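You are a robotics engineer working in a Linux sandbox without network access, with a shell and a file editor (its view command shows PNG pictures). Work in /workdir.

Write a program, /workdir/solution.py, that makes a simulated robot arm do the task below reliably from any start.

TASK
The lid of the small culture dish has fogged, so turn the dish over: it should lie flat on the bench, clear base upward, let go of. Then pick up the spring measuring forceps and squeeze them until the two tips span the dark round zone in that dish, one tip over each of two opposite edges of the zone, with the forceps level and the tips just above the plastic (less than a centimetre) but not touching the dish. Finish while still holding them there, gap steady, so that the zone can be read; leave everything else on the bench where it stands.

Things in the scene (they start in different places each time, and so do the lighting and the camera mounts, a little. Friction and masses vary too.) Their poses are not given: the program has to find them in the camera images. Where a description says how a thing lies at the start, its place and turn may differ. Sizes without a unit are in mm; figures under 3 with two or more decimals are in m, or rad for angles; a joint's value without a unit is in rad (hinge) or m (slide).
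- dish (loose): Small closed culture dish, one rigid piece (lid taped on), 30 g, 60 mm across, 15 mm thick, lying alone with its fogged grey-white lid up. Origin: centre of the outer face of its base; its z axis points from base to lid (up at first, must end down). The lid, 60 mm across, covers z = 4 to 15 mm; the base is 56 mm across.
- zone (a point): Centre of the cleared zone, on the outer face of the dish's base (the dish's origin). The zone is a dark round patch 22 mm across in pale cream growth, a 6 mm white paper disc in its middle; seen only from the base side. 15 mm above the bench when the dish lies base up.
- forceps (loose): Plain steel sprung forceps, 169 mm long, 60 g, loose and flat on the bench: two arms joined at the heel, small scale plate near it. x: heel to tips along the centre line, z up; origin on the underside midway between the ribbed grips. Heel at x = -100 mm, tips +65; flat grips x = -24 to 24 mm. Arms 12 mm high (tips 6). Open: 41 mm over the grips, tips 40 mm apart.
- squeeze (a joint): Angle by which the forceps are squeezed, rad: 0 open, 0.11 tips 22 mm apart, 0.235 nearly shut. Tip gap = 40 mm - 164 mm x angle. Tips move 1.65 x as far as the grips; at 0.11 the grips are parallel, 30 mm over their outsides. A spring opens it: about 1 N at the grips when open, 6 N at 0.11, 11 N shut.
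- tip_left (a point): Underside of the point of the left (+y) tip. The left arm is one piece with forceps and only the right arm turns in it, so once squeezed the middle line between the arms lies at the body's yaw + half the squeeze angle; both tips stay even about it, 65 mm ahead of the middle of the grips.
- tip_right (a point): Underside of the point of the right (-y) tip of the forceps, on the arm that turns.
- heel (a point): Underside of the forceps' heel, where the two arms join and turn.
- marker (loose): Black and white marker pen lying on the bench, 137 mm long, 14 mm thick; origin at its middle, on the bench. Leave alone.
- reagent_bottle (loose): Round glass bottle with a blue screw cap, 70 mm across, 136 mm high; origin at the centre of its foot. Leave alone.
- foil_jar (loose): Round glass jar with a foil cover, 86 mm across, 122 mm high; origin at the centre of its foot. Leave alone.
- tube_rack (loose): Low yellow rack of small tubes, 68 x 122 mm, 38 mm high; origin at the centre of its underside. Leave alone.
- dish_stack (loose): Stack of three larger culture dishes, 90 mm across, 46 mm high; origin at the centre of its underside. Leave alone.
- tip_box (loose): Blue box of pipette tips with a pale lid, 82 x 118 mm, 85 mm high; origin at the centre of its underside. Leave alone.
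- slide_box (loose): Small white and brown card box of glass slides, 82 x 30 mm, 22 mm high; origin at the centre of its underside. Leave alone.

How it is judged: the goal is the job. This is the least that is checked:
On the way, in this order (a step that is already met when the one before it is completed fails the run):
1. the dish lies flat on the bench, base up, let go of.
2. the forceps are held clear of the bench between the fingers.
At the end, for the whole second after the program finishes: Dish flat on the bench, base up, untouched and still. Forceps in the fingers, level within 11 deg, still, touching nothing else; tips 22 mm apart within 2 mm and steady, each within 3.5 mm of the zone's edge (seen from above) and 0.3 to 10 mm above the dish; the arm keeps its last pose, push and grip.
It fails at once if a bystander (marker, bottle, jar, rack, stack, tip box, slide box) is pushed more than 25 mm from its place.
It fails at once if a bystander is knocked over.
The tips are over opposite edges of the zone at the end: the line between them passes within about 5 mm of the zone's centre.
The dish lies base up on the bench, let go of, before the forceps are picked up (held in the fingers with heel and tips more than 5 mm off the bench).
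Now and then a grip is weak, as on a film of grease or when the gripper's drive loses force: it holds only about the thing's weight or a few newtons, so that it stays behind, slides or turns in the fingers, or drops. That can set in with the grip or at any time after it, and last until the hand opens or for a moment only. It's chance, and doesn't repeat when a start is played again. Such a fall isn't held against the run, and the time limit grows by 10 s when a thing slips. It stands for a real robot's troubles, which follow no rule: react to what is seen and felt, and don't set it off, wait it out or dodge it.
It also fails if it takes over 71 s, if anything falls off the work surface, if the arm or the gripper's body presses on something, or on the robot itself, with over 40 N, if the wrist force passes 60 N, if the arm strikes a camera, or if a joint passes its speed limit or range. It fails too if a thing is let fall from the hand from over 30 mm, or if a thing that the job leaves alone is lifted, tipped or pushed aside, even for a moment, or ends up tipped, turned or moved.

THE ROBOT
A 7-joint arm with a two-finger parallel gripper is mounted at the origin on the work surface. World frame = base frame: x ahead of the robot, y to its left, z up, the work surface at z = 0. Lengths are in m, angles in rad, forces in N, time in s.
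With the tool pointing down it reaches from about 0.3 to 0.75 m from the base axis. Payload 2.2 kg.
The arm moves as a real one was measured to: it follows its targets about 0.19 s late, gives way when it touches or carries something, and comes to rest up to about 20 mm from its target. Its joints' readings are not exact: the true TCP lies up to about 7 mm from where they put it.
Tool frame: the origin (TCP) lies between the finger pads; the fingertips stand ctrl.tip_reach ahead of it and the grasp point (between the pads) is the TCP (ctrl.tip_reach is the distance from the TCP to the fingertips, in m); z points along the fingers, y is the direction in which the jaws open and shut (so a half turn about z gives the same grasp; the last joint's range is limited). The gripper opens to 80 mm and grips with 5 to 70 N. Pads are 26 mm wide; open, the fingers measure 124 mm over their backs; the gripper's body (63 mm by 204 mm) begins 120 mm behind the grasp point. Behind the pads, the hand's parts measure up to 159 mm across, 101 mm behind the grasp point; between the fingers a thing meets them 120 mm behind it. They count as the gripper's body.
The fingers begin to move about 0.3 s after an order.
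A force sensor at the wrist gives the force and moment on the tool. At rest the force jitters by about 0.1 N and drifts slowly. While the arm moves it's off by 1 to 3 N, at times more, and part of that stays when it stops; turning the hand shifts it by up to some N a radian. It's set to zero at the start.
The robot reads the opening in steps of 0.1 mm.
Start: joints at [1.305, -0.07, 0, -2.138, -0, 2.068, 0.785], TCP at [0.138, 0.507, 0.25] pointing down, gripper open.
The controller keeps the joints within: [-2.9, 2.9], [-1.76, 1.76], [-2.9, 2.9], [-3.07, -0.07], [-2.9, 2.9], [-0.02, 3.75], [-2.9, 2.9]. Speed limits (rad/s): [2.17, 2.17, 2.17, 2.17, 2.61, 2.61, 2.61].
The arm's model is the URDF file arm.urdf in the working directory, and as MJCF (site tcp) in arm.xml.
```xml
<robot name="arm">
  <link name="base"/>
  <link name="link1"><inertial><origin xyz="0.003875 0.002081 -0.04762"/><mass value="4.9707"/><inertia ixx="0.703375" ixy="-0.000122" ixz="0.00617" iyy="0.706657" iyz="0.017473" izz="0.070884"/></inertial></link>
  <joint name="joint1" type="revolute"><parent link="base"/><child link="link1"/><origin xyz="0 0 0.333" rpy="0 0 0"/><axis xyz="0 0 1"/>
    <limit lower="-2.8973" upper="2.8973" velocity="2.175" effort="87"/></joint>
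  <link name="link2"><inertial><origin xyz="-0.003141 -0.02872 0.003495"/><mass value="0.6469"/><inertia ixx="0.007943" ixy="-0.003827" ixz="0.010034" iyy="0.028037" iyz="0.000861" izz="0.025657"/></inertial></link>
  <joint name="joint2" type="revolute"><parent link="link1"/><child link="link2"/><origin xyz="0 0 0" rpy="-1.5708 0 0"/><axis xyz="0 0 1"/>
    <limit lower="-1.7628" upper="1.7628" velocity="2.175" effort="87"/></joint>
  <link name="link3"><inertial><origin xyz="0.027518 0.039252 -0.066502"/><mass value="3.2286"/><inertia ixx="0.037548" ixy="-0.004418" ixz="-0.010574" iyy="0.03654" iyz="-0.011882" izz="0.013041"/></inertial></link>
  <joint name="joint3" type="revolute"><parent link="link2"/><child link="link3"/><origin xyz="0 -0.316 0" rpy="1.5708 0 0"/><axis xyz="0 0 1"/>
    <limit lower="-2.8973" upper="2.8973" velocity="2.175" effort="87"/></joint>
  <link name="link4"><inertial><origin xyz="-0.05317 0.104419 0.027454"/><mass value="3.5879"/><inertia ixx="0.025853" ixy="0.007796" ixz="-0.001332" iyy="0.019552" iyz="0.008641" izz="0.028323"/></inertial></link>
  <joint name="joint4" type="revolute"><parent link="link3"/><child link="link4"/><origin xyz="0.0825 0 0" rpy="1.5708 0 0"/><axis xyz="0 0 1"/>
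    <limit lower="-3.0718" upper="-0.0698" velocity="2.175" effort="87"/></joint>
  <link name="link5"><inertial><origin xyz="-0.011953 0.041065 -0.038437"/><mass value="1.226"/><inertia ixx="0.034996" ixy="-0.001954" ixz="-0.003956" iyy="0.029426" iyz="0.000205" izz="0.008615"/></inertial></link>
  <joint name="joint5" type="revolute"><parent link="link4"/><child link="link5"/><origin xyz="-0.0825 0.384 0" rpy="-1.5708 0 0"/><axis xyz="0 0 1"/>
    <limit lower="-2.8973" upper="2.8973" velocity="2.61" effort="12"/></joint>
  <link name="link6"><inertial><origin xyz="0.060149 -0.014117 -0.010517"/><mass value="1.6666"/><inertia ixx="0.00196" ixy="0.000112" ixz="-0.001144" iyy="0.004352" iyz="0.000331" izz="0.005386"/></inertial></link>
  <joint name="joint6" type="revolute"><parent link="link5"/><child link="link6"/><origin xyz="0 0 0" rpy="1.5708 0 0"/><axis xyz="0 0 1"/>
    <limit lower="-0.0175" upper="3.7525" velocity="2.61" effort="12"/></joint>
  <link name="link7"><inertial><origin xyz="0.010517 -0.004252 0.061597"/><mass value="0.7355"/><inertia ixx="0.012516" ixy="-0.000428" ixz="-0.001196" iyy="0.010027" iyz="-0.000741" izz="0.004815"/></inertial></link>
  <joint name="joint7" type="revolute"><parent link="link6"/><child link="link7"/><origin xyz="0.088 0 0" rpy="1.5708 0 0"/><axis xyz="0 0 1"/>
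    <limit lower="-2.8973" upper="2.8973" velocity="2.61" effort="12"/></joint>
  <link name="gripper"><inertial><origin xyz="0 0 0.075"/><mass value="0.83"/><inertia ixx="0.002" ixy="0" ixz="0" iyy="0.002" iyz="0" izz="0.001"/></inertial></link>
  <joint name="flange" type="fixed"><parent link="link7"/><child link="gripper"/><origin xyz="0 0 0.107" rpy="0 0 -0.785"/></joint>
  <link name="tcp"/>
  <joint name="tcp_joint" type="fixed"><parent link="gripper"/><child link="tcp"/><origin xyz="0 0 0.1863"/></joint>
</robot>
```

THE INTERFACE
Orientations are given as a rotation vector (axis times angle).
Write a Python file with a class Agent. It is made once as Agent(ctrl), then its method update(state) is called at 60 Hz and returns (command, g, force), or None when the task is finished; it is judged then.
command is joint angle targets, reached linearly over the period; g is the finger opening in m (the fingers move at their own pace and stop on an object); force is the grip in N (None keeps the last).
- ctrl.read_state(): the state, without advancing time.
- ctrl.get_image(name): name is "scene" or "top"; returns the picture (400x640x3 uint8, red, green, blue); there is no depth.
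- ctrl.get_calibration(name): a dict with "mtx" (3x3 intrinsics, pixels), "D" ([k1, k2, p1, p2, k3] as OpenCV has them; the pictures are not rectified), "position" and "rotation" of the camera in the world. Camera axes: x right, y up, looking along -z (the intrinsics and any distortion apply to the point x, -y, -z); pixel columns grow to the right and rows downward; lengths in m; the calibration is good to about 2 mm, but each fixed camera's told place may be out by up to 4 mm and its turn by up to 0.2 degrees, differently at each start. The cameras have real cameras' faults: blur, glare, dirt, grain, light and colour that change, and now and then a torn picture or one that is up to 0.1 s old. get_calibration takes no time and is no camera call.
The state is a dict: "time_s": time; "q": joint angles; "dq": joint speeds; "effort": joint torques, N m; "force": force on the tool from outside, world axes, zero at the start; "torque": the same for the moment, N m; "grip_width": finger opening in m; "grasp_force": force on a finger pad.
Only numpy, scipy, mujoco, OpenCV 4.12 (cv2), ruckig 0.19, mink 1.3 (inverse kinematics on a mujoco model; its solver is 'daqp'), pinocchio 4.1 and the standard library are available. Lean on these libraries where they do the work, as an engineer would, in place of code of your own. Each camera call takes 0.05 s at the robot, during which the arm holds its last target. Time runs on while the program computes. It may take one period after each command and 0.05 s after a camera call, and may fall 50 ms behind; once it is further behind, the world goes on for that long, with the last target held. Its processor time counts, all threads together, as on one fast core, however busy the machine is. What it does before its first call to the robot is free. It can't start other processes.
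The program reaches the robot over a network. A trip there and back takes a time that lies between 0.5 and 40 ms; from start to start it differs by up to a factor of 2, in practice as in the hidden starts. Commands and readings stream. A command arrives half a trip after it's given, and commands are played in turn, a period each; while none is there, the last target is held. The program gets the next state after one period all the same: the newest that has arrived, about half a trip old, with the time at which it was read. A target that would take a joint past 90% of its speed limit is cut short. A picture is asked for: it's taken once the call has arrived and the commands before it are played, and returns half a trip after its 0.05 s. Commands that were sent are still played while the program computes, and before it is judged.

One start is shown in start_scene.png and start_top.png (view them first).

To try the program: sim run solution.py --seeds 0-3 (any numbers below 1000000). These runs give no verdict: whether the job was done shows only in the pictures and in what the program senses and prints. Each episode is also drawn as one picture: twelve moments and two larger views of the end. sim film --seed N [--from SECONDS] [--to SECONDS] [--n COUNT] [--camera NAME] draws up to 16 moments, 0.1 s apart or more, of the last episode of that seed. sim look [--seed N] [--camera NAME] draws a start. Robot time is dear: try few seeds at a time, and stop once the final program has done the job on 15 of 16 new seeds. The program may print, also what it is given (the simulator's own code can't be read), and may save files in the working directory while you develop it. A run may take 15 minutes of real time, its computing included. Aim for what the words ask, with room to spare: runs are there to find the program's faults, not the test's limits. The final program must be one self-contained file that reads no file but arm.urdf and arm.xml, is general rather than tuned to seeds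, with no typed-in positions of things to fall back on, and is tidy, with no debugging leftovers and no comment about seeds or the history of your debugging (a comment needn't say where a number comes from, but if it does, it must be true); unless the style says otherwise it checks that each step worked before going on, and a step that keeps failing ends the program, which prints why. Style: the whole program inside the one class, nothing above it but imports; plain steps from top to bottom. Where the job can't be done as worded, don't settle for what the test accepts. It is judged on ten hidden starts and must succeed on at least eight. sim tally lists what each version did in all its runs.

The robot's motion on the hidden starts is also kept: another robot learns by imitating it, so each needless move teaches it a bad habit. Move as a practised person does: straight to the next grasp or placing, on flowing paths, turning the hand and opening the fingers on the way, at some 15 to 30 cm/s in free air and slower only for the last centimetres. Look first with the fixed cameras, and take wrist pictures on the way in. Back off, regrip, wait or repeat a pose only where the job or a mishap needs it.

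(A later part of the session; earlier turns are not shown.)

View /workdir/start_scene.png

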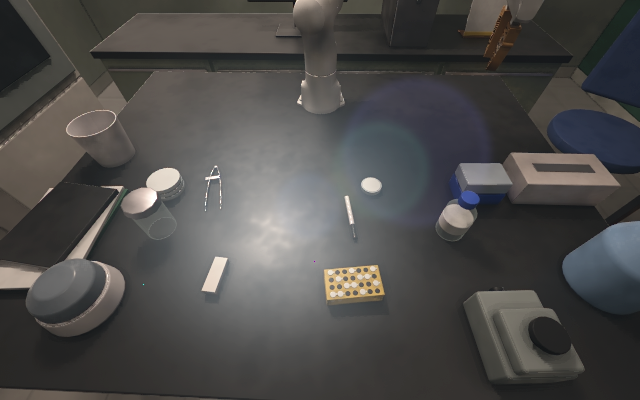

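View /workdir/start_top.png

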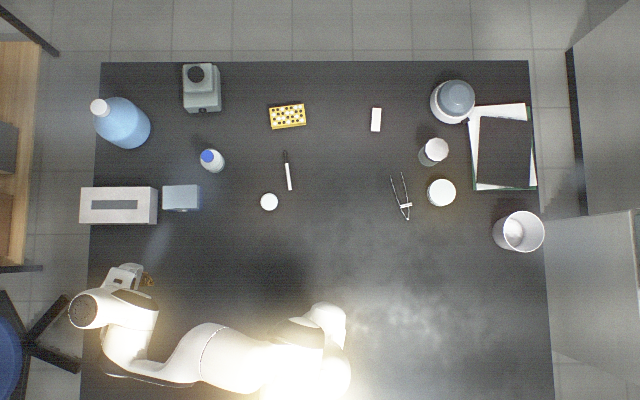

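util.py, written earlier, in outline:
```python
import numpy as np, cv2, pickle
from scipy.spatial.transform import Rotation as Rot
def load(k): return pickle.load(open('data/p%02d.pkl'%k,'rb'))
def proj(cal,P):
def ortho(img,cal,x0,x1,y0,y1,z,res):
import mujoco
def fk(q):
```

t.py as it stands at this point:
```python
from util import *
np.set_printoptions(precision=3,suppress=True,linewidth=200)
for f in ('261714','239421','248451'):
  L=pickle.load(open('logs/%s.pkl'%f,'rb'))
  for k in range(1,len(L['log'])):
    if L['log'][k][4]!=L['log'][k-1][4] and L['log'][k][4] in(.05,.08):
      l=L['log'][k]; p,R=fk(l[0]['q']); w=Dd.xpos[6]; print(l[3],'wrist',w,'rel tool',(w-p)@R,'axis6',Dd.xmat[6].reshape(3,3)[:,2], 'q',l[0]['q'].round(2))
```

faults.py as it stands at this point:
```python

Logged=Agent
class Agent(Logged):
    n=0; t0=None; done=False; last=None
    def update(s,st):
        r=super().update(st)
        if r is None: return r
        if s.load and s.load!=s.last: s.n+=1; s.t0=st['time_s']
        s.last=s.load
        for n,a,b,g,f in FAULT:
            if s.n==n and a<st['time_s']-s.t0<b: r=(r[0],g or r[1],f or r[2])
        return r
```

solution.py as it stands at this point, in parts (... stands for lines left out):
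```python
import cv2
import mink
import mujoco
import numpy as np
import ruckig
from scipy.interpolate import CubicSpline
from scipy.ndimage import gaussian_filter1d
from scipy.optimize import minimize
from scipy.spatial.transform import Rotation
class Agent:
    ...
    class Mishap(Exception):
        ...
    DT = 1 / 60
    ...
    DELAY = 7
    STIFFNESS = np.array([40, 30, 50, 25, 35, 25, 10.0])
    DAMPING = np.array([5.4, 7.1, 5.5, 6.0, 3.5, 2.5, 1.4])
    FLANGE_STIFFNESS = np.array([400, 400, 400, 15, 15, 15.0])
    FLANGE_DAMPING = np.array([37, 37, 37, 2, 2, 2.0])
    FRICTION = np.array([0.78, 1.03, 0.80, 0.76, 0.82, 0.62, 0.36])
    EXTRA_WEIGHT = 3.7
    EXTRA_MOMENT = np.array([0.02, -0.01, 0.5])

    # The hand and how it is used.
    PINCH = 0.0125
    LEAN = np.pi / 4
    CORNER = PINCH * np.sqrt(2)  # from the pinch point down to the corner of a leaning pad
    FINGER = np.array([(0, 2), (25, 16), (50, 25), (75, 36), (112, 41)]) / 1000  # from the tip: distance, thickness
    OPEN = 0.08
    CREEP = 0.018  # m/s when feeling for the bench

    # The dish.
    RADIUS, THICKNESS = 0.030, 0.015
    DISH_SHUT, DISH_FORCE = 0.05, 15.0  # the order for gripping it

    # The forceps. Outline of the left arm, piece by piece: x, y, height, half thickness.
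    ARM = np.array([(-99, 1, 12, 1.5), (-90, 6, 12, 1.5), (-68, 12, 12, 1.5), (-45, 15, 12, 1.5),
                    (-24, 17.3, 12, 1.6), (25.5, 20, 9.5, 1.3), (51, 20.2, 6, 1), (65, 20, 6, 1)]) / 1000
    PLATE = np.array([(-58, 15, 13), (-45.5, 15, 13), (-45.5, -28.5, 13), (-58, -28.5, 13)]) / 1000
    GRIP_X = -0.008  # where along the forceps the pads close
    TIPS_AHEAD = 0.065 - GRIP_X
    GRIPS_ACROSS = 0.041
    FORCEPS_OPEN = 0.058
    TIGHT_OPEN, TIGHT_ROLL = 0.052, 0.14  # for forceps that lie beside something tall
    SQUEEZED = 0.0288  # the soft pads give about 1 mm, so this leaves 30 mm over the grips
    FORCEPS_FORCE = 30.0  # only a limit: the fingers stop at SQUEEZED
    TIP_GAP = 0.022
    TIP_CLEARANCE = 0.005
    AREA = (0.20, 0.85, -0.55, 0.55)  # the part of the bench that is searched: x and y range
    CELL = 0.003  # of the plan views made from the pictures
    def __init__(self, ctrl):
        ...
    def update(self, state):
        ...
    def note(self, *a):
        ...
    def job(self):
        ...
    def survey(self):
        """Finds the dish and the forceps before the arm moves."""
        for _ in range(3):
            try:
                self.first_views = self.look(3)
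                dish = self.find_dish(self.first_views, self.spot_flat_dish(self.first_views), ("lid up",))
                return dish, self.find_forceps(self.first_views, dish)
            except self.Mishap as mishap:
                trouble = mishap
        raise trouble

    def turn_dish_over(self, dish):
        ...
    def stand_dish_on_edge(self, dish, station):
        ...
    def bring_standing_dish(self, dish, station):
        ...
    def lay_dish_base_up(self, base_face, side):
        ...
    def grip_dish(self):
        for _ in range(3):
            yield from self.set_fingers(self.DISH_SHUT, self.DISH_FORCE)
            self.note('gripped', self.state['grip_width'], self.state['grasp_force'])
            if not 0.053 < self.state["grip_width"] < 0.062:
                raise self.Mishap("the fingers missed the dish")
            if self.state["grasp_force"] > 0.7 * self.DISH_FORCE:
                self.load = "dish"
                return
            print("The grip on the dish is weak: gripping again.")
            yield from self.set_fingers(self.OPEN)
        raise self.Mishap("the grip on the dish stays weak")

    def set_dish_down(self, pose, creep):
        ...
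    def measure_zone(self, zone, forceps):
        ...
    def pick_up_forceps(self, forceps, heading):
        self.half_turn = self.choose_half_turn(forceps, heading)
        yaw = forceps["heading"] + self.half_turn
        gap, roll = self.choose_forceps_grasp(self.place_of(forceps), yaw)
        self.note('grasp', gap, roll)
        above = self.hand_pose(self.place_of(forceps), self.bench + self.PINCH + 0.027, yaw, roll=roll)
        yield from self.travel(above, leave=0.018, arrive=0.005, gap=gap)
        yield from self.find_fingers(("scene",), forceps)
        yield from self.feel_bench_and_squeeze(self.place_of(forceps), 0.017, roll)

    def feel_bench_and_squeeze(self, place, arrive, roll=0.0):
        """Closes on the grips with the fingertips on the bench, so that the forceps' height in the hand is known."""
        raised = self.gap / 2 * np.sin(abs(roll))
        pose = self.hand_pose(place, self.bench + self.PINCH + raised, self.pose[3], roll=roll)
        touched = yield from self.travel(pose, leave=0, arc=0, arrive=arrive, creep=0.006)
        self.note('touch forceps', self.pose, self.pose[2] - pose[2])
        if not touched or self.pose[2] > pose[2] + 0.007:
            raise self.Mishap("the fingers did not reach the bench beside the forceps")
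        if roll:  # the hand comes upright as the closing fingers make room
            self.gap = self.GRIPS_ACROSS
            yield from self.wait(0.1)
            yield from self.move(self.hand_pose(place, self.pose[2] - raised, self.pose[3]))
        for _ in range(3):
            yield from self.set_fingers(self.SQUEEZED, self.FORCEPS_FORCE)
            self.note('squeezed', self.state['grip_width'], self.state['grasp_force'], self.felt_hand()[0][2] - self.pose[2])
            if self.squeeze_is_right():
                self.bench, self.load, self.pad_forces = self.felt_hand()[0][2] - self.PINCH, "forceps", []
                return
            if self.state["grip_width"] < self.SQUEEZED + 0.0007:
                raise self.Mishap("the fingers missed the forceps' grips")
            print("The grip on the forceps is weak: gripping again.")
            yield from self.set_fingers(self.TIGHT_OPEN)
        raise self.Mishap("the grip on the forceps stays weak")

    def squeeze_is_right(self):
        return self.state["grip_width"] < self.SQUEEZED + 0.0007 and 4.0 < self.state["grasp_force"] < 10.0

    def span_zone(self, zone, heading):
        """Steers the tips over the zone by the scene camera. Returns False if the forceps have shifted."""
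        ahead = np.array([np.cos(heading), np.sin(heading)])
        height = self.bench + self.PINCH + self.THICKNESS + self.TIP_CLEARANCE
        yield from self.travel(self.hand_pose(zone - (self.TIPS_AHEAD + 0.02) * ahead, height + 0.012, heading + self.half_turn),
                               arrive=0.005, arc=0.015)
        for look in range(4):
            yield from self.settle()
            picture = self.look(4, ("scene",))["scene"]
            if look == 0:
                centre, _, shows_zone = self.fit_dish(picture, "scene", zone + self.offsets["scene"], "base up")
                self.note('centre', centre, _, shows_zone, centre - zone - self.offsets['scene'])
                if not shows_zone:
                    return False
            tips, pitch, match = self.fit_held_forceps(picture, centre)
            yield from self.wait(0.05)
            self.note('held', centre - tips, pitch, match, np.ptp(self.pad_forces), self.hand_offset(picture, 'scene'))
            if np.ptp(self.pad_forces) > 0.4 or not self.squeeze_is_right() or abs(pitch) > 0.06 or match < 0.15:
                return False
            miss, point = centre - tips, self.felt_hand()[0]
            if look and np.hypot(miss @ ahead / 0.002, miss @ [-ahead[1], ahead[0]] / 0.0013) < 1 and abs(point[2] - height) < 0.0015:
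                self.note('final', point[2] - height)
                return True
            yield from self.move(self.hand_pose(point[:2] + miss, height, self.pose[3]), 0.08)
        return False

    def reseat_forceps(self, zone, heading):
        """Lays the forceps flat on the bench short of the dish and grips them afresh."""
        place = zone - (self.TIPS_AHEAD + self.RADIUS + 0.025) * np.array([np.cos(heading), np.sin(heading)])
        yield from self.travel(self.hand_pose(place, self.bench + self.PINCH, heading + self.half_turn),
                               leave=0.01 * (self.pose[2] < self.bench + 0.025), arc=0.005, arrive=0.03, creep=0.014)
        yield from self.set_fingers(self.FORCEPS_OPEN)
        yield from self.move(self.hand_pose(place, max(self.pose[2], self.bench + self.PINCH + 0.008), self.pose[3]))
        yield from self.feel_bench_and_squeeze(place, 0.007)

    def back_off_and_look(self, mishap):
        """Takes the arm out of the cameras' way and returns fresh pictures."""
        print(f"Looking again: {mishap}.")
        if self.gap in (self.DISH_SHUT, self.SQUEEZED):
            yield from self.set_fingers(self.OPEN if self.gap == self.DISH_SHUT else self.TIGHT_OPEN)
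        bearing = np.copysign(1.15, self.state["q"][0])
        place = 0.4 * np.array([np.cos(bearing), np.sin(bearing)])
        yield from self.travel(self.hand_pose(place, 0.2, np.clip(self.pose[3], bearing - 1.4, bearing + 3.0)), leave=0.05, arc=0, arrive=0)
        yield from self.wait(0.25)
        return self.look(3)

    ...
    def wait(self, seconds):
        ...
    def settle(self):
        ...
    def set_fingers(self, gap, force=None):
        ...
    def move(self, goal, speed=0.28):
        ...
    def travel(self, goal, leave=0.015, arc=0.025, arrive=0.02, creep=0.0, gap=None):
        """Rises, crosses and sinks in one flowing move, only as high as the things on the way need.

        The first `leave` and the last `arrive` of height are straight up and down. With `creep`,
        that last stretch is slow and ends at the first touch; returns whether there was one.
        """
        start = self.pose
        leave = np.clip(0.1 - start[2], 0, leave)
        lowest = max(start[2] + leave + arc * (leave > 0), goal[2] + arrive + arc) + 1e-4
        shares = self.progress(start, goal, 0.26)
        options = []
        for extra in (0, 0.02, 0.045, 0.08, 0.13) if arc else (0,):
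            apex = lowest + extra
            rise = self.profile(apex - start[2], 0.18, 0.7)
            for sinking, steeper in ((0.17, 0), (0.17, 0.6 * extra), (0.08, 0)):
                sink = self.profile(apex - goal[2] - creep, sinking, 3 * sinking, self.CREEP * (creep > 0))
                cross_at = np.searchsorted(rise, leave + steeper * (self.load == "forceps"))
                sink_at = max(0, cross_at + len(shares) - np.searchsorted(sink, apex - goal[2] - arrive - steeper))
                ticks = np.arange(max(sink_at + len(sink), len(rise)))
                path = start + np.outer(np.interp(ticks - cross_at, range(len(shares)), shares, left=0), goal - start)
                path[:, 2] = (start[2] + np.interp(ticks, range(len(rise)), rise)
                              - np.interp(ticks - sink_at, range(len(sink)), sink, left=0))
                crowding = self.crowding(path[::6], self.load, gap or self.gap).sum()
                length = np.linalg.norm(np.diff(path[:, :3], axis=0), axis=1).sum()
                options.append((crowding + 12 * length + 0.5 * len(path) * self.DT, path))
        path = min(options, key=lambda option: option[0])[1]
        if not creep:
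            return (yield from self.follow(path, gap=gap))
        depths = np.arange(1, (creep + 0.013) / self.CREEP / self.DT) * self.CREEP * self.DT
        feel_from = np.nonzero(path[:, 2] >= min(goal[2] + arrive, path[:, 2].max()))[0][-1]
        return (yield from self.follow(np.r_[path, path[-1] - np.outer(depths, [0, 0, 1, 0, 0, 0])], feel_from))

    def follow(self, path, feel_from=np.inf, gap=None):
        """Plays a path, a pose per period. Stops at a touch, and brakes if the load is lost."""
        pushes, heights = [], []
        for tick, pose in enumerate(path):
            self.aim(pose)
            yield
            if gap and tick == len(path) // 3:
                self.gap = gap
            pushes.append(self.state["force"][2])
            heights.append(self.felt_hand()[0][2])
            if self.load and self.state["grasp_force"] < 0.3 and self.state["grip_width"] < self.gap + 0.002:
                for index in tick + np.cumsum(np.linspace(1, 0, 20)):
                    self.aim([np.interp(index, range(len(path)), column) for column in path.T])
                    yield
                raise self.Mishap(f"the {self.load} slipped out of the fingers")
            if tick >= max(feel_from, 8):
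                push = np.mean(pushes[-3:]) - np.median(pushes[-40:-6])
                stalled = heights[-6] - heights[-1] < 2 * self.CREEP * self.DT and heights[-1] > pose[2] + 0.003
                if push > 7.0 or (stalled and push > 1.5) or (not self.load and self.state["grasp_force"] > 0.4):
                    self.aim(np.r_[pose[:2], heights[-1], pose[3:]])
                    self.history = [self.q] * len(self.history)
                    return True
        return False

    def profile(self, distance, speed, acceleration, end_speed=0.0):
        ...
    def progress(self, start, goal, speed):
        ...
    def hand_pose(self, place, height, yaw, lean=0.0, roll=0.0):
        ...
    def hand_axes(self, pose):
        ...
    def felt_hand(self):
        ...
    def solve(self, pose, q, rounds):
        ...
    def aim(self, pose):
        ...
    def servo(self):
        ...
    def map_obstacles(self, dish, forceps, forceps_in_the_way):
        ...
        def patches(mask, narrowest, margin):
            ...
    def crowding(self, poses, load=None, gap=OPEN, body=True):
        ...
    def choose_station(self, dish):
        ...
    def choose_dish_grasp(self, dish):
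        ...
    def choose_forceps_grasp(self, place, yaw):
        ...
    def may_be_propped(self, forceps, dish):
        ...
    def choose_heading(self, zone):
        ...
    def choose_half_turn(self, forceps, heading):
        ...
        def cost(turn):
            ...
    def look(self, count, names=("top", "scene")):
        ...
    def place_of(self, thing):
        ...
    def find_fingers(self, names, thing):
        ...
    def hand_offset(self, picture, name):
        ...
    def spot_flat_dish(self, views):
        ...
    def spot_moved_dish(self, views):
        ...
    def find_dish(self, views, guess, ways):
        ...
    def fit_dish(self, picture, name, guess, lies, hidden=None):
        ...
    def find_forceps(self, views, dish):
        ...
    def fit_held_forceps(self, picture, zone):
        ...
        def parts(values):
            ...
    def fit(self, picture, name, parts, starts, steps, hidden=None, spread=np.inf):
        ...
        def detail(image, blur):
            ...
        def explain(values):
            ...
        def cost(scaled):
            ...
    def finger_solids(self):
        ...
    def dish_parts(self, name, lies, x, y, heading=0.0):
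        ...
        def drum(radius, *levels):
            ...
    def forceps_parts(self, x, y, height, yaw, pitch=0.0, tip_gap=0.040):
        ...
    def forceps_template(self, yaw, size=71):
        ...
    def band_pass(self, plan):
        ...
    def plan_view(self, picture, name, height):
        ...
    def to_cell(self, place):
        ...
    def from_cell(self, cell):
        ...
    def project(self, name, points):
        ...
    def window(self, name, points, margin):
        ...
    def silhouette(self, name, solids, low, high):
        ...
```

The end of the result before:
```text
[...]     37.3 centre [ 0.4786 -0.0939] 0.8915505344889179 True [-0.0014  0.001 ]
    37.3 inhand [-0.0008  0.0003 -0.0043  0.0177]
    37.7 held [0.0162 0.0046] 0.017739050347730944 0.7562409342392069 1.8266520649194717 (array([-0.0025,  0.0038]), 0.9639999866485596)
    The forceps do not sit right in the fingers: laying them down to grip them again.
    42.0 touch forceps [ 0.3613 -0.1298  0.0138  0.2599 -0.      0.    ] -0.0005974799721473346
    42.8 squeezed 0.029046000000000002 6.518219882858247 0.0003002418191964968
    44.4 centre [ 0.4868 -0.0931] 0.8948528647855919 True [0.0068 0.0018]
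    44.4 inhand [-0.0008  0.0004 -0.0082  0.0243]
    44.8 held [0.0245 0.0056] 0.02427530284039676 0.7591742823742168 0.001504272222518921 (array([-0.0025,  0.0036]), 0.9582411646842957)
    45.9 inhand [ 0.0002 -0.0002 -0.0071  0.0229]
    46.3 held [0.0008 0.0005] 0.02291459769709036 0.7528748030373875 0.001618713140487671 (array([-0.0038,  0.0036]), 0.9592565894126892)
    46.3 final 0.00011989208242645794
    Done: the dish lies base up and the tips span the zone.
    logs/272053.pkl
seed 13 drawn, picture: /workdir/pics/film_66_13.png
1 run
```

```bash
cd /workdir; cat > t.py <<'E'
from util import *
L=pickle.load(open('logs/272053.pkl','rb')); o=[]
for st,pose,v in L['pics'][-3:]:
    u,w=proj(L['cams']['scene'],[.45,-.1,.02]).astype(int); o.append(cv2.resize(v['scene'][w-40:w+35,u-30:u+30],None,fx=8,fy=8,interpolation=cv2.INTER_CUBIC))
cv2.imwrite('a.png',np.hstack(o)[...,::-1])
np.set_printoptions(precision=1,suppress=True)
for l in L['log'][::9]:
    st=l[0]
    if 37<st['time_s']<44.5: p,R=fk(st['q']); print('%.2f'%st['time_s'],(p+.0065*R[:,2])*1e3,st['force'],round(st['grasp_force'],2),round(st['grip_width']*1e3,1))
E
python t.py
```

View /workdir/a.png

```text
37.14 [ 395.2 -119.9   46.5] [ 0.7  0.3 -0.6] 6.44 28.9
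37.67 [ 395.3 -120.8   46.6] [ 0.5  0.6 -0.4] 6.44 28.9
37.82 [ 395.3 -120.8   46.6] [ 0.8  0.6 -0.4] 6.44 28.9
37.97 [ 392.7 -121.4   48.5] [ 0.9  1.3 -0.3] 6.44 28.9
38.12 [ 381.4 -124.2   49.3] [ 0.4  0.3 -1.1] 6.44 28.9
38.27 [ 368.2 -127.8   49.4] [ 0.5  0.4 -0.9] 6.44 28.9
38.42 [ 361.6 -129.5   49.3] [-0.2 -0.3 -0.4] 6.44 28.9
38.57 [ 361.7 -129.6   43. ] [ 0.3 -0.4 -0.5] 6.44 28.9
38.72 [ 361.6 -129.6   32.7] [ 0.2  0.2 -0.1] 6.43 28.9
38.87 [ 361.4 -129.5   28.1] [ 0.6  0.4 -0.7] 6.44 28.9
39.02 [ 361.6 -129.6   26.2] [ 0.9  0.5 -0.6] 6.44 28.9
39.17 [ 361.7 -129.6   23.8] [ 0.7  0.4 -0.1] 6.44 28.9
39.32 [ 361.6 -129.6   20.9] [ 0.8  0.5 -0.6] 6.44 28.9
39.47 [ 361.3 -129.5   17.8] [ 0.4  0.2 -0.9] 6.44 28.9
39.62 [ 361.2 -129.4   14.9] [ 0.6  0.5 -0.8] 6.44 28.9
39.77 [ 361.4 -129.5   13.6] [-2.   1.5  5.9] 7.56 28.9
39.92 [ 361.5 -129.5   13.7] [-0.8  1.1  3.6] 7.15 28.9
40.07 [ 361.5 -129.5   13.7] [-0.5  1.3  3.6] 6.64 29.3
40.22 [ 361.5 -129.5   13.7] [-0.   1.8  1.7] 0.9 41.5
40.37 [ 361.5 -129.5   13.7] [0.3 1.8 1.9] 0.95 55.4
40.52 [ 361.5 -129.5   13.7] [-0.1  1.6  1.8] 1.0 57.8
40.67 [ 361.5 -129.5   13.7] [0.3 1.8 2.1] 0.99 58.0
40.82 [ 361.6 -129.6   15.2] [ 0.5  0.3 -1.1] 0.0 58.0
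40.97 [ 361.8 -129.8   21.1] [1.4 0.3 0. ] 0.0 58.0
41.12 [ 361.8 -129.8   22.7] [ 0.6  0.9 -0.4] 0.0 58.0
41.27 [ 361.6 -129.7   22.5] [ 0.4  0.6 -0.1] 0.0 58.0
41.42 [ 361.5 -129.7   22.5] [ 0.5  0.7 -0.4] 0.0 58.0
41.57 [ 361.  -129.5   21. ] [-0.   0.1 -0.1] 0.0 58.0
41.72 [ 360.7 -129.4   18. ] [ 0.6  0.7 -0.5] 0.0 58.0
41.87 [ 360.8 -129.5   15.3] [0.6 1.  0. ] 0.0 58.0
42.02 [ 361.1 -129.6   13.4] [-1.6  1.5  6.5] 3.42 58.0
42.17 [ 361.2 -129.6   13.9] [-0.3  1.1  0.5] 0.37 58.0
42.32 [ 361.3 -129.6   14.1] [0.7 0.7 0.1] 0.03 56.8
42.47 [ 361.3 -129.7   14.1] [ 0.6  0.8 -0. ] 0.0 44.0
42.62 [ 361.3 -129.6   14.1] [0.7 0.5 0.1] 5.65 30.7
42.77 [ 361.3 -129.6   14.1] [0.7 0.6 0.2] 6.5 29.0
42.92 [ 361.3 -129.6   14. ] [0.8 0.9 0.6] 6.55 28.9
43.07 [ 361.3 -129.7   14.1] [ 0.7  1.1 -0.2] 6.43 28.9
43.22 [ 361.1 -129.6   16.4] [ 0.8  0.8 -0.6] 6.42 28.9
43.37 [ 362.8 -129.8   19.2] [-0.9 -0.1 -1. ] 6.42 28.9
43.52 [ 372.6 -128.5   21.2] [ 1.  -0.6 -0.8] 6.42 28.9
43.67 [ 386.  -124.8   23.2] [ 0.5  1.2 -0.4] 6.44 28.9
43.82 [ 393.7 -121.8   24.7] [ 1.   0.2 -1. ] 6.43 28.9
43.97 [ 394.4 -121.2   29.5] [ 0.2  0.2 -1.1] 6.43 28.9
44.12 [ 394.5 -121.2   40.1] [ 0.7 -0.5  0.5] 6.43 28.9
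44.27 [ 394.5 -121.2   45.7] [0.3 0.5 0.2] 6.43 28.9
44.42 [ 394.4 -121.1   45.7] [ 0.3 -0.  -1.1] 6.43 28.9
```

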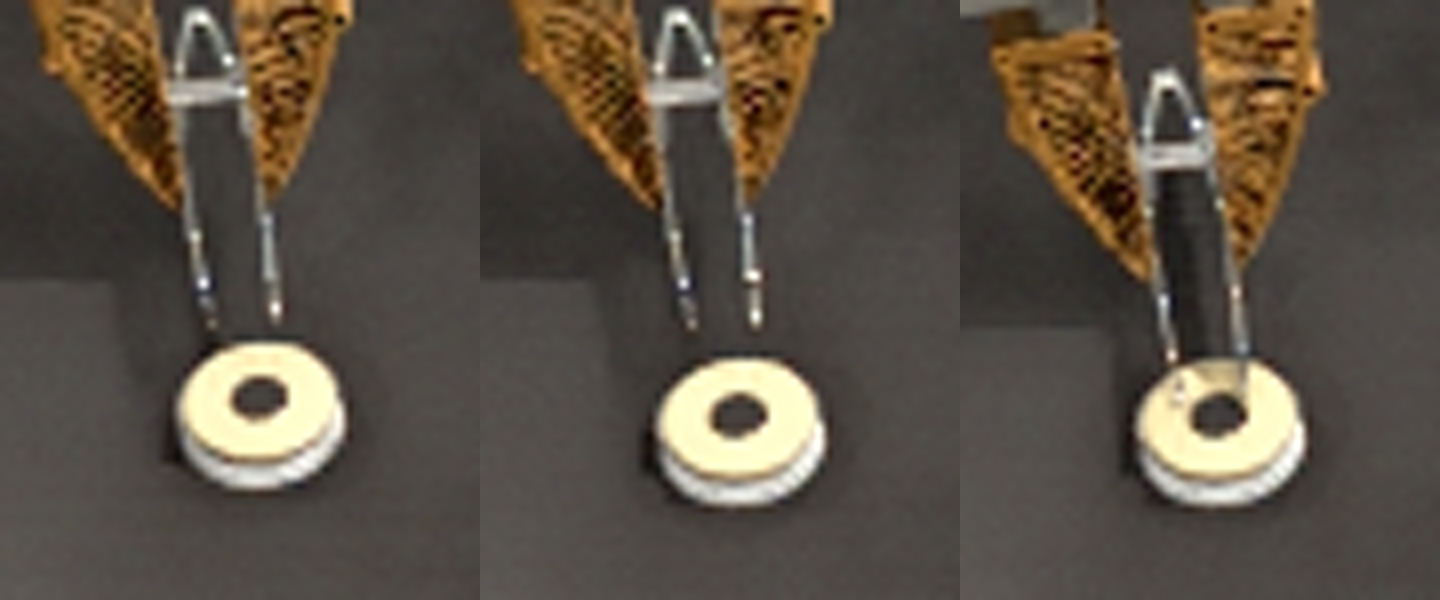

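```bash
cd /workdir; python - <<'E'
s=open('solution.py').read()
def rep(a,b):
    global s
    assert s.count(a)==1,(s.count(a),a)
    s=s.replace(a,b)
def between(a,b,new):
    global s
    i=s.index(a); j=s.index(b,i); s=s[:i]+new+s[j:]
rep("sink_at = max(0, cross_at","sink_at = max(len(rise), cross_at")
rep("np.arange(max(sink_at + len(sink), len(rise)))","np.arange(sink_at + len(sink))")
between("        yield from self.feel_bench_and_squeeze(self.place_of","        for _ in range(3):\n            yield from self.set_fingers(self.SQUEEZED",'''        place, raised = self.place_of(forceps), gap / 2 * np.sin(abs(roll))
        down = self.hand_pose(place, self.bench + self.PINCH + raised, yaw, roll=roll)
        touched = yield from self.travel(down, leave=0, arc=0, arrive=0.019, creep=0.007)
        self.note('touch forceps', self.pose, self.pose[2] - down[2])
        if not touched or self.pose[2] > down[2] + 0.007:
            raise self.Mishap("the fingers did not reach the bench beside the forceps")
        if roll:  # the hand comes upright as the closing fingers make room
            self.gap = self.GRIPS_ACROSS
            yield from self.wait(0.1)
            yield from self.move(self.hand_pose(place, self.pose[2] - raised, yaw))
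        yield from self.squeeze_forceps()

    def squeeze_forceps(self):
        """Closes on the grips while the forceps lie on the bench, which fixes their height in the hand."""
''')
rep("""                               arrive=0.005, arc=0.015)""","""                               leave=0.02, arc=0.015, arrive=0.005)""")
between("        for look in range(4):","            tips, pitch",'''        centre = zone + self.offsets["scene"]
        for look in range(4):
            yield from self.settle()
            picture = self.look(4, ("scene",))["scene"]
            seen, _, shows_zone = self.fit_dish(picture, "scene", centre, "base up")
            self.note('centre', seen, _, shows_zone, seen - centre)
            if look == 0 and not shows_zone:
                return False
            if look == 0 or (shows_zone and np.linalg.norm(seen - centre) > 0.0025):  # later, the tips cover part of the dish
                centre = seen
''')
between("        yield from self.set_fingers(self.FORCEPS_OPEN)\n        yield from self.move","    def back_off",'''        yield from self.set_fingers(self.TIGHT_OPEN)
        if self.state["grasp_force"] < self.PAD_TOUCH and not (yield from self.follow(self.creep_path(self.pose, 0.03), feel_from=0)):
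            raise self.Mishap("the fingers did not reach the bench beside the forceps")
        yield from self.squeeze_forceps()

''')
between("        depths = np.arange","    def follow",'''        feel_from = np.nonzero(path[:, 2] >= min(goal[2] + arrive, path[:, 2].max()))[0][-1]
        return (yield from self.follow(np.r_[path, self.creep_path(path[-1], creep + 0.013)], feel_from))

    def creep_path(self, pose, depth):
        step = self.CREEP * self.DT
        return pose - np.outer(np.arange(step, depth, step), [0, 0, 1, 0, 0, 0])

''')
rep('self.state["grasp_force"] > 0.4):','self.state["grasp_force"] > self.PAD_TOUCH):')
rep("    CREEP = 0.018  # m/s when feeling for the bench\n","    CREEP = 0.018  # m/s when feeling for the bench\n    PAD_TOUCH = 0.4  # N on a pad that count as a touch\n")
open('solution.py','w').write(s)
E
sed -i 's/        for n,a,b,g,f in FAULT:/        for n,a,b,g,f in FAULT:/' faults.py
fault(){ (cat solution.py devtail.py faults.py; echo "FAULT=$2") > dev$1.py; sim run dev$1.py --seeds $1 > o$1.txt; }
fault 14 "[(2,-1,2.5,0.08,None),(5,1.0,1.3,None,5)]"; fault 19 "[(3,0.9,1.5,0.055,None)]"; fault 20 "[(3,3.55,4.0,0.055,None)]"; cat o14.txt o19.txt o20.txt
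```

```text
seed 14: ran (27.93 s, 0.94 s of it while the program computed)
  peaks (forces smoothed over 0.04 s; joint_speed as a share of its limit): {'wrist_N': 5.46, 'joint_speed': 0.72}
  printed:
    0.0 station [ 0.485 -0.075]
    5.3 fingers top [-0.0039  0.0029] 0.9002965092658997 [ 0.0025 -0.0029]
    5.3 fingers scene [-0.0026  0.0104] 0.6845144629478455 [ 0.004  -0.0105]
    5.3 moved [ 0.0024 -0.0025]
    6.9 touch dish [ 0.4948 -0.2678  0.0197  1.6002 -0.7851 -0.0231]
    7.6 gripped 0.057246000000000005 15.08625553495051
    11.6 stood 0.030090438892693718
    13.9 swung
    14.6 gripped 0.057105 14.99999038875103
    18.6 laid 0.017087452270622527
    18.6 zone top False 0.3173975368412423
    18.6 zone scene False 0.13202462209273594
    Looking again: the dish does not lie base up.
    22.0 dishfit lid up {'top': (array([ 0.7534, -0.4474]), np.float64(0.0880805237580145), False), 'scene': (array([ 0.7545, -0.4551]), np.float64(0.010962574253741293), False)}
    22.0 dishfit base up {'top': (array([ 0.741 , -0.4562]), np.float64(0.11738324363811853), np.False_), 'scene': (array([ 0.7719, -0.4509]), np.float64(0.09167242470196907), np.False_)}
    22.0 dishfit on edge {'top': (array([ 0.7395, -0.4521, -0.5628]), np.float64(0.194055037963866), False), 'scene': (array([ 0.7371, -0.4563, -0.29  ]), np.float64(0.12103786304426703), False)}
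    Looking again: the dish is not in sight.
    23.3 dishfit lid up {'top': (array([ 0.8568, -0.4282]), np.float64(0.013451274435277792), False), 'scene': (array([ 0.8438, -0.4445]), np.float64(0.020259484957990147), False)}
    23.3 dishfit base up {'top': (array([ 0.8427, -0.4234]), np.float64(0.021181052212561526), np.False_), 'scene': (array([ 0.8399, -0.4394]), np.float64(0.06554664015652065), np.False_)}
    23.3 dishfit on edge {'top': (array([ 0.8127, -0.421 ,  1.174 ]), np.float64(0.34503049948158426), False), 'scene': (array([ 0.852 , -0.447 , -2.3784]), np.float64(0.10341010738483128), False)}
    Looking again: the dish is not in sight.
    24.6 dishfit lid up {'top': (array([ 0.8067, -0.4099]), np.float64(0.07781799967091194), False), 'scene': (array([ 0.8434, -0.4452]), np.float64(0.011868997940554677), False)}
    24.6 dishfit base up {'top': (array([ 0.8048, -0.4041]), np.float64(0.11029301059732216), np.False_), 'scene': (array([ 0.8365, -0.4356]), np.float64(0.07241939031368198), np.False_)}
    24.6 dishfit on edge {'top': (array([ 0.8111, -0.4214,  1.2404]), np.float64(0.3574026595857248), False), 'scene': (array([ 0.8478, -0.4397, -2.2931]), np.float64(0.0991468264336872), False)}
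    Looking again: the dish is not in sight.
    25.9 dishfit lid up {'top': (array([ 0.7502, -0.449 ]), np.float64(0.08757327171505357), False), 'scene': (array([ 0.7522, -0.4584]), np.float64(0.012277316674787967), False)}
    25.9 dishfit base up {'top': (array([ 0.7448, -0.451 ]), np.float64(0.10900881569871344), np.False_), 'scene': (array([ 0.7577, -0.4522]), np.float64(0.03577649481049295), np.False_)}
    25.9 dishfit on edge {'top': (array([ 0.7418, -0.4574,  2.6113]), np.float64(0.16245200110342015), False), 'scene': (array([ 0.7332, -0.4678, -0.2382]), np.float64(0.1618823891599899), False)}
    Stopped: the dish could not be turned over: the dish is not in sight.
    logs/269185.pkl
seed 14 drawn, picture: /workdir/pics/film_67_14.png
1 run
seed 19: ran (40.58 s, 0.63 s of it while the program computed)
  peaks (forces smoothed over 0.04 s; joint_speed as a share of its limit): {'wrist_N': 4.9, 'joint_speed': 0.72}
  printed:
    0.0 station [ 0.485 -0.075]
    4.9 fingers top [-0.0005  0.0052] 0.9821999073028564 [ 0.0026 -0.0036]
    4.9 fingers scene [-0.0063  0.0071] 0.8590875864028931 [ 0.0041 -0.0088]
    4.9 moved [ 0.003 -0.005]
    6.4 touch dish [ 0.5316 -0.152   0.0198  1.5614 -0.7854  0.0074]
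    7.1 gripped 0.057246000000000005 15.091586528396874
    Looking again: the dish slipped out of the fingers.
    11.9 dishfit lid up {'top': (array([ 0.5267, -0.1457]), np.float64(0.9566894991344504), False), 'scene': (array([ 0.522, -0.149]), np.float64(0.9489537506237735), False)}
    11.9 dishfit base up {'top': (array([ 0.527 , -0.1462]), np.float64(0.9429909912311428), np.False_), 'scene': (array([ 0.5199, -0.1498]), np.float64(0.9026382376727675), np.False_)}
    11.9 dishfit on edge {'top': (array([ 0.5359, -0.1445, -3.1432]), np.float64(0.15696675113082617), False), 'scene': (array([ 0.532 , -0.1451, -2.7774]), np.float64(0.7413848829330463), False)}
    11.9 refound {'top': array([ 0.5267, -0.1457]), 'scene': array([ 0.522, -0.149]), 'lies': 'lid up', 'heading': np.float64(-0.14900000000000002), 'trust': {'top': np.float64(0.9152557977541257), 'scene': np.float64(0.900514220822927)}}
    15.3 fingers top [-0.0007  0.0046] 0.97966468334198 [0.     0.0021]
    15.3 fingers scene [-0.0043  0.0055] 0.8608322739601135 [-0.001  -0.0022]
    15.3 moved [-0.0003  0.0009]
    16.9 touch dish [ 0.5271 -0.1514  0.0187  1.5515 -0.7853  0.0152]
    17.6 gripped 0.056400000000000006 15.03717744192329
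    21.5 stood 0.029814729700856146
    23.8 swung
    24.5 gripped 0.055413000000000004 14.996685949154198
    28.6 laid 0.01653351943442617
    28.6 zone top True 0.6296385232134147
    28.6 costs [0.  0.7 0.7]
    28.6 grasp 0.058 0.0
    31.9 fingers scene [-0.006  0.004] 0.9376643300056458 [ 0.0013 -0.0012]
    31.9 moved [ 0.0011 -0.0011]
    33.4 touch forceps [ 0.62    0.1377  0.0148 -0.36    0.     -0.    ] 0.0011891772072632843
    34.2 squeezed 0.029046000000000002 6.771458467046614 0.00022375841324219665
    36.8 centre [ 0.4836 -0.0488] 0.787334740015704 True [0.0044 0.0004]
    36.8 inhand [-0.0019  0.0002 -0.0052  0.007 ]
    37.2 held [0.0241 0.004 ] 0.007046540279024067 0.8354286485027375 0.0037573277950286865 (array([-0.0043,  0.004 ]), 0.9349594116210938)
    38.4 centre [ 0.4836 -0.0488] 0.7256769190533292 True [0. 0.]
    38.4 inhand [-0.0015  0.0002  0.0012  0.0085]
    38.8 held [ 0.0007 -0.0004] 0.008453204204884298 0.8124772513380093 0.0037573277950286865 (array([-0.0045,  0.004 ]), 0.928857684135437)
    38.8 final -6.802002991014577e-05
    Done: the dish lies base up and the tips span the zone.
    logs/270314.pkl
seed 19 drawn, picture: /workdir/pics/film_68_19.png
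1 run
seed 20: ran (47.4 s, 0.91 s of it while the program computed)
  peaks (forces smoothed over 0.04 s; joint_speed as a share of its limit): {'wrist_N': 7.67, 'joint_speed': 0.72}
  printed:
    0.0 station [0.485 0.025]
    5.0 fingers top [-0.0037 -0.004 ] 0.9580527544021606 [0.0032 0.0032]
    5.0 fingers scene [-0.0029  0.0054] 0.8682312965393066 [ 0.0039 -0.0038]
    5.0 moved [0.0033 0.0018]
    6.5 touch dish [ 0.4979 -0.1884  0.0197  1.4653 -0.781   0.0827]
    7.2 gripped 0.057246000000000005 15.0857023077333
    11.3 stood 0.027741886298933746
    13.5 swung
    14.2 gripped 0.057105 14.999982342123985
    18.3 laid 0.014932581632393204
    18.3 zone top True 0.9029379772536743
    18.3 costs [0.  0.7 0.7]
    18.3 grasp 0.058 0.0
    21.2 fingers scene [-0.009  -0.0004] 0.87599116563797 [ 0.0074 -0.0001]
    21.2 moved [ 0.0058 -0.0001]
    22.7 touch forceps [ 0.5689  0.1824  0.0147  0.542   0.     -0.    ] 0.00014806918884802817
    23.6 squeezed 0.029046000000000002 6.641285181629133 0.0001543242195888514
    25.9 centre [0.4859 0.0475] 0.8807561894999298 True [0.0083 0.001 ]
    25.9 inhand [-0.0051 -0.0004 -0.0112  0.014 ]
    26.3 held [0.0275 0.0014] 0.013956534559838474 0.7375672011644545 0.005541001230540132 (array([-0.0019, -0.0007]), 0.9350349307060242)
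    27.5 centre [0.4857 0.0471] 0.8048059458019533 True [-0.0002 -0.0004]
    27.5 inhand [-0.0114  0.0001 -0.001   0.0122]
    27.9 held [-0.0022 -0.0012] 0.012164346653153189 0.43814713120024 6.211930839269826 (array([-0.0213, -0.0008]), 0.8743520379066467)
    The forceps do not sit right in the fingers: laying them down to grip them again.
    Looking again: the forceps slipped out of the fingers.
    32.5 refound {'top': array([0.484 , 0.0449]), 'scene': array([0.486 , 0.0469]), 'lies': 'base up', 'heading': np.float64(0.046943562564867904), 'trust': {'top': np.float64(0.6059350070052091), 'scene': np.float64(0.5236329842643258)}} {'top': array([0.4113, 0.0508]), 'scene': array([0.409 , 0.0526]), 'heading': np.float64(-0.06180553202122938), 'trust': {'top': np.float64(0.23954293637112226), 'scene': np.float64(0.14052334853446743)}}
    32.5 costs [0.  0.7 0.7]
    32.5 grasp 0.058 0.0
    36.0 fingers scene [-0.0024 -0.0013] 0.9232136607170105 [-0.0082  0.0008]
    36.0 moved [-0.0065  0.0007]
    37.6 touch forceps [ 0.413   0.0538  0.0139 -0.0618  0.      0.    ] -0.0009781298563128153
    38.4 squeezed 0.029046000000000002 7.044910531644746 0.0005305586509757668
    42.3 squeezed 0.029046000000000002 7.4209854063155944 0.0004533949072441437
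    43.8 centre [0.4862 0.0474] 0.8494472219743331 True [-0.0036  0.0013]
    43.8 inhand [ 0.003  -0.0002 -0.0127  0.0104]
    44.2 held [0.0116 0.0012] 0.010444163302890956 0.6839427255212315 0.0018837180323316716 (array([-0.0019, -0.0009]), 0.9419158101081848)
    45.2 centre [0.4856 0.0472] 0.702113943104392 True [-0.0006 -0.0002]
    45.2 inhand [ 0.0024 -0.0002 -0.0072  0.0227]
    45.6 held [ 0.0001 -0.0006] 0.022672605514526368 0.6894179194631552 0.0018837180323316716 (array([-0.0013, -0.0008]), 0.9282644391059875)
    45.6 final 4.677462371892316e-05
    Done: the dish lies base up and the tips span the zone.
    logs/270059.pkl
seed 20 drawn, picture: /workdir/pics/film_69_20.png
1 run
```

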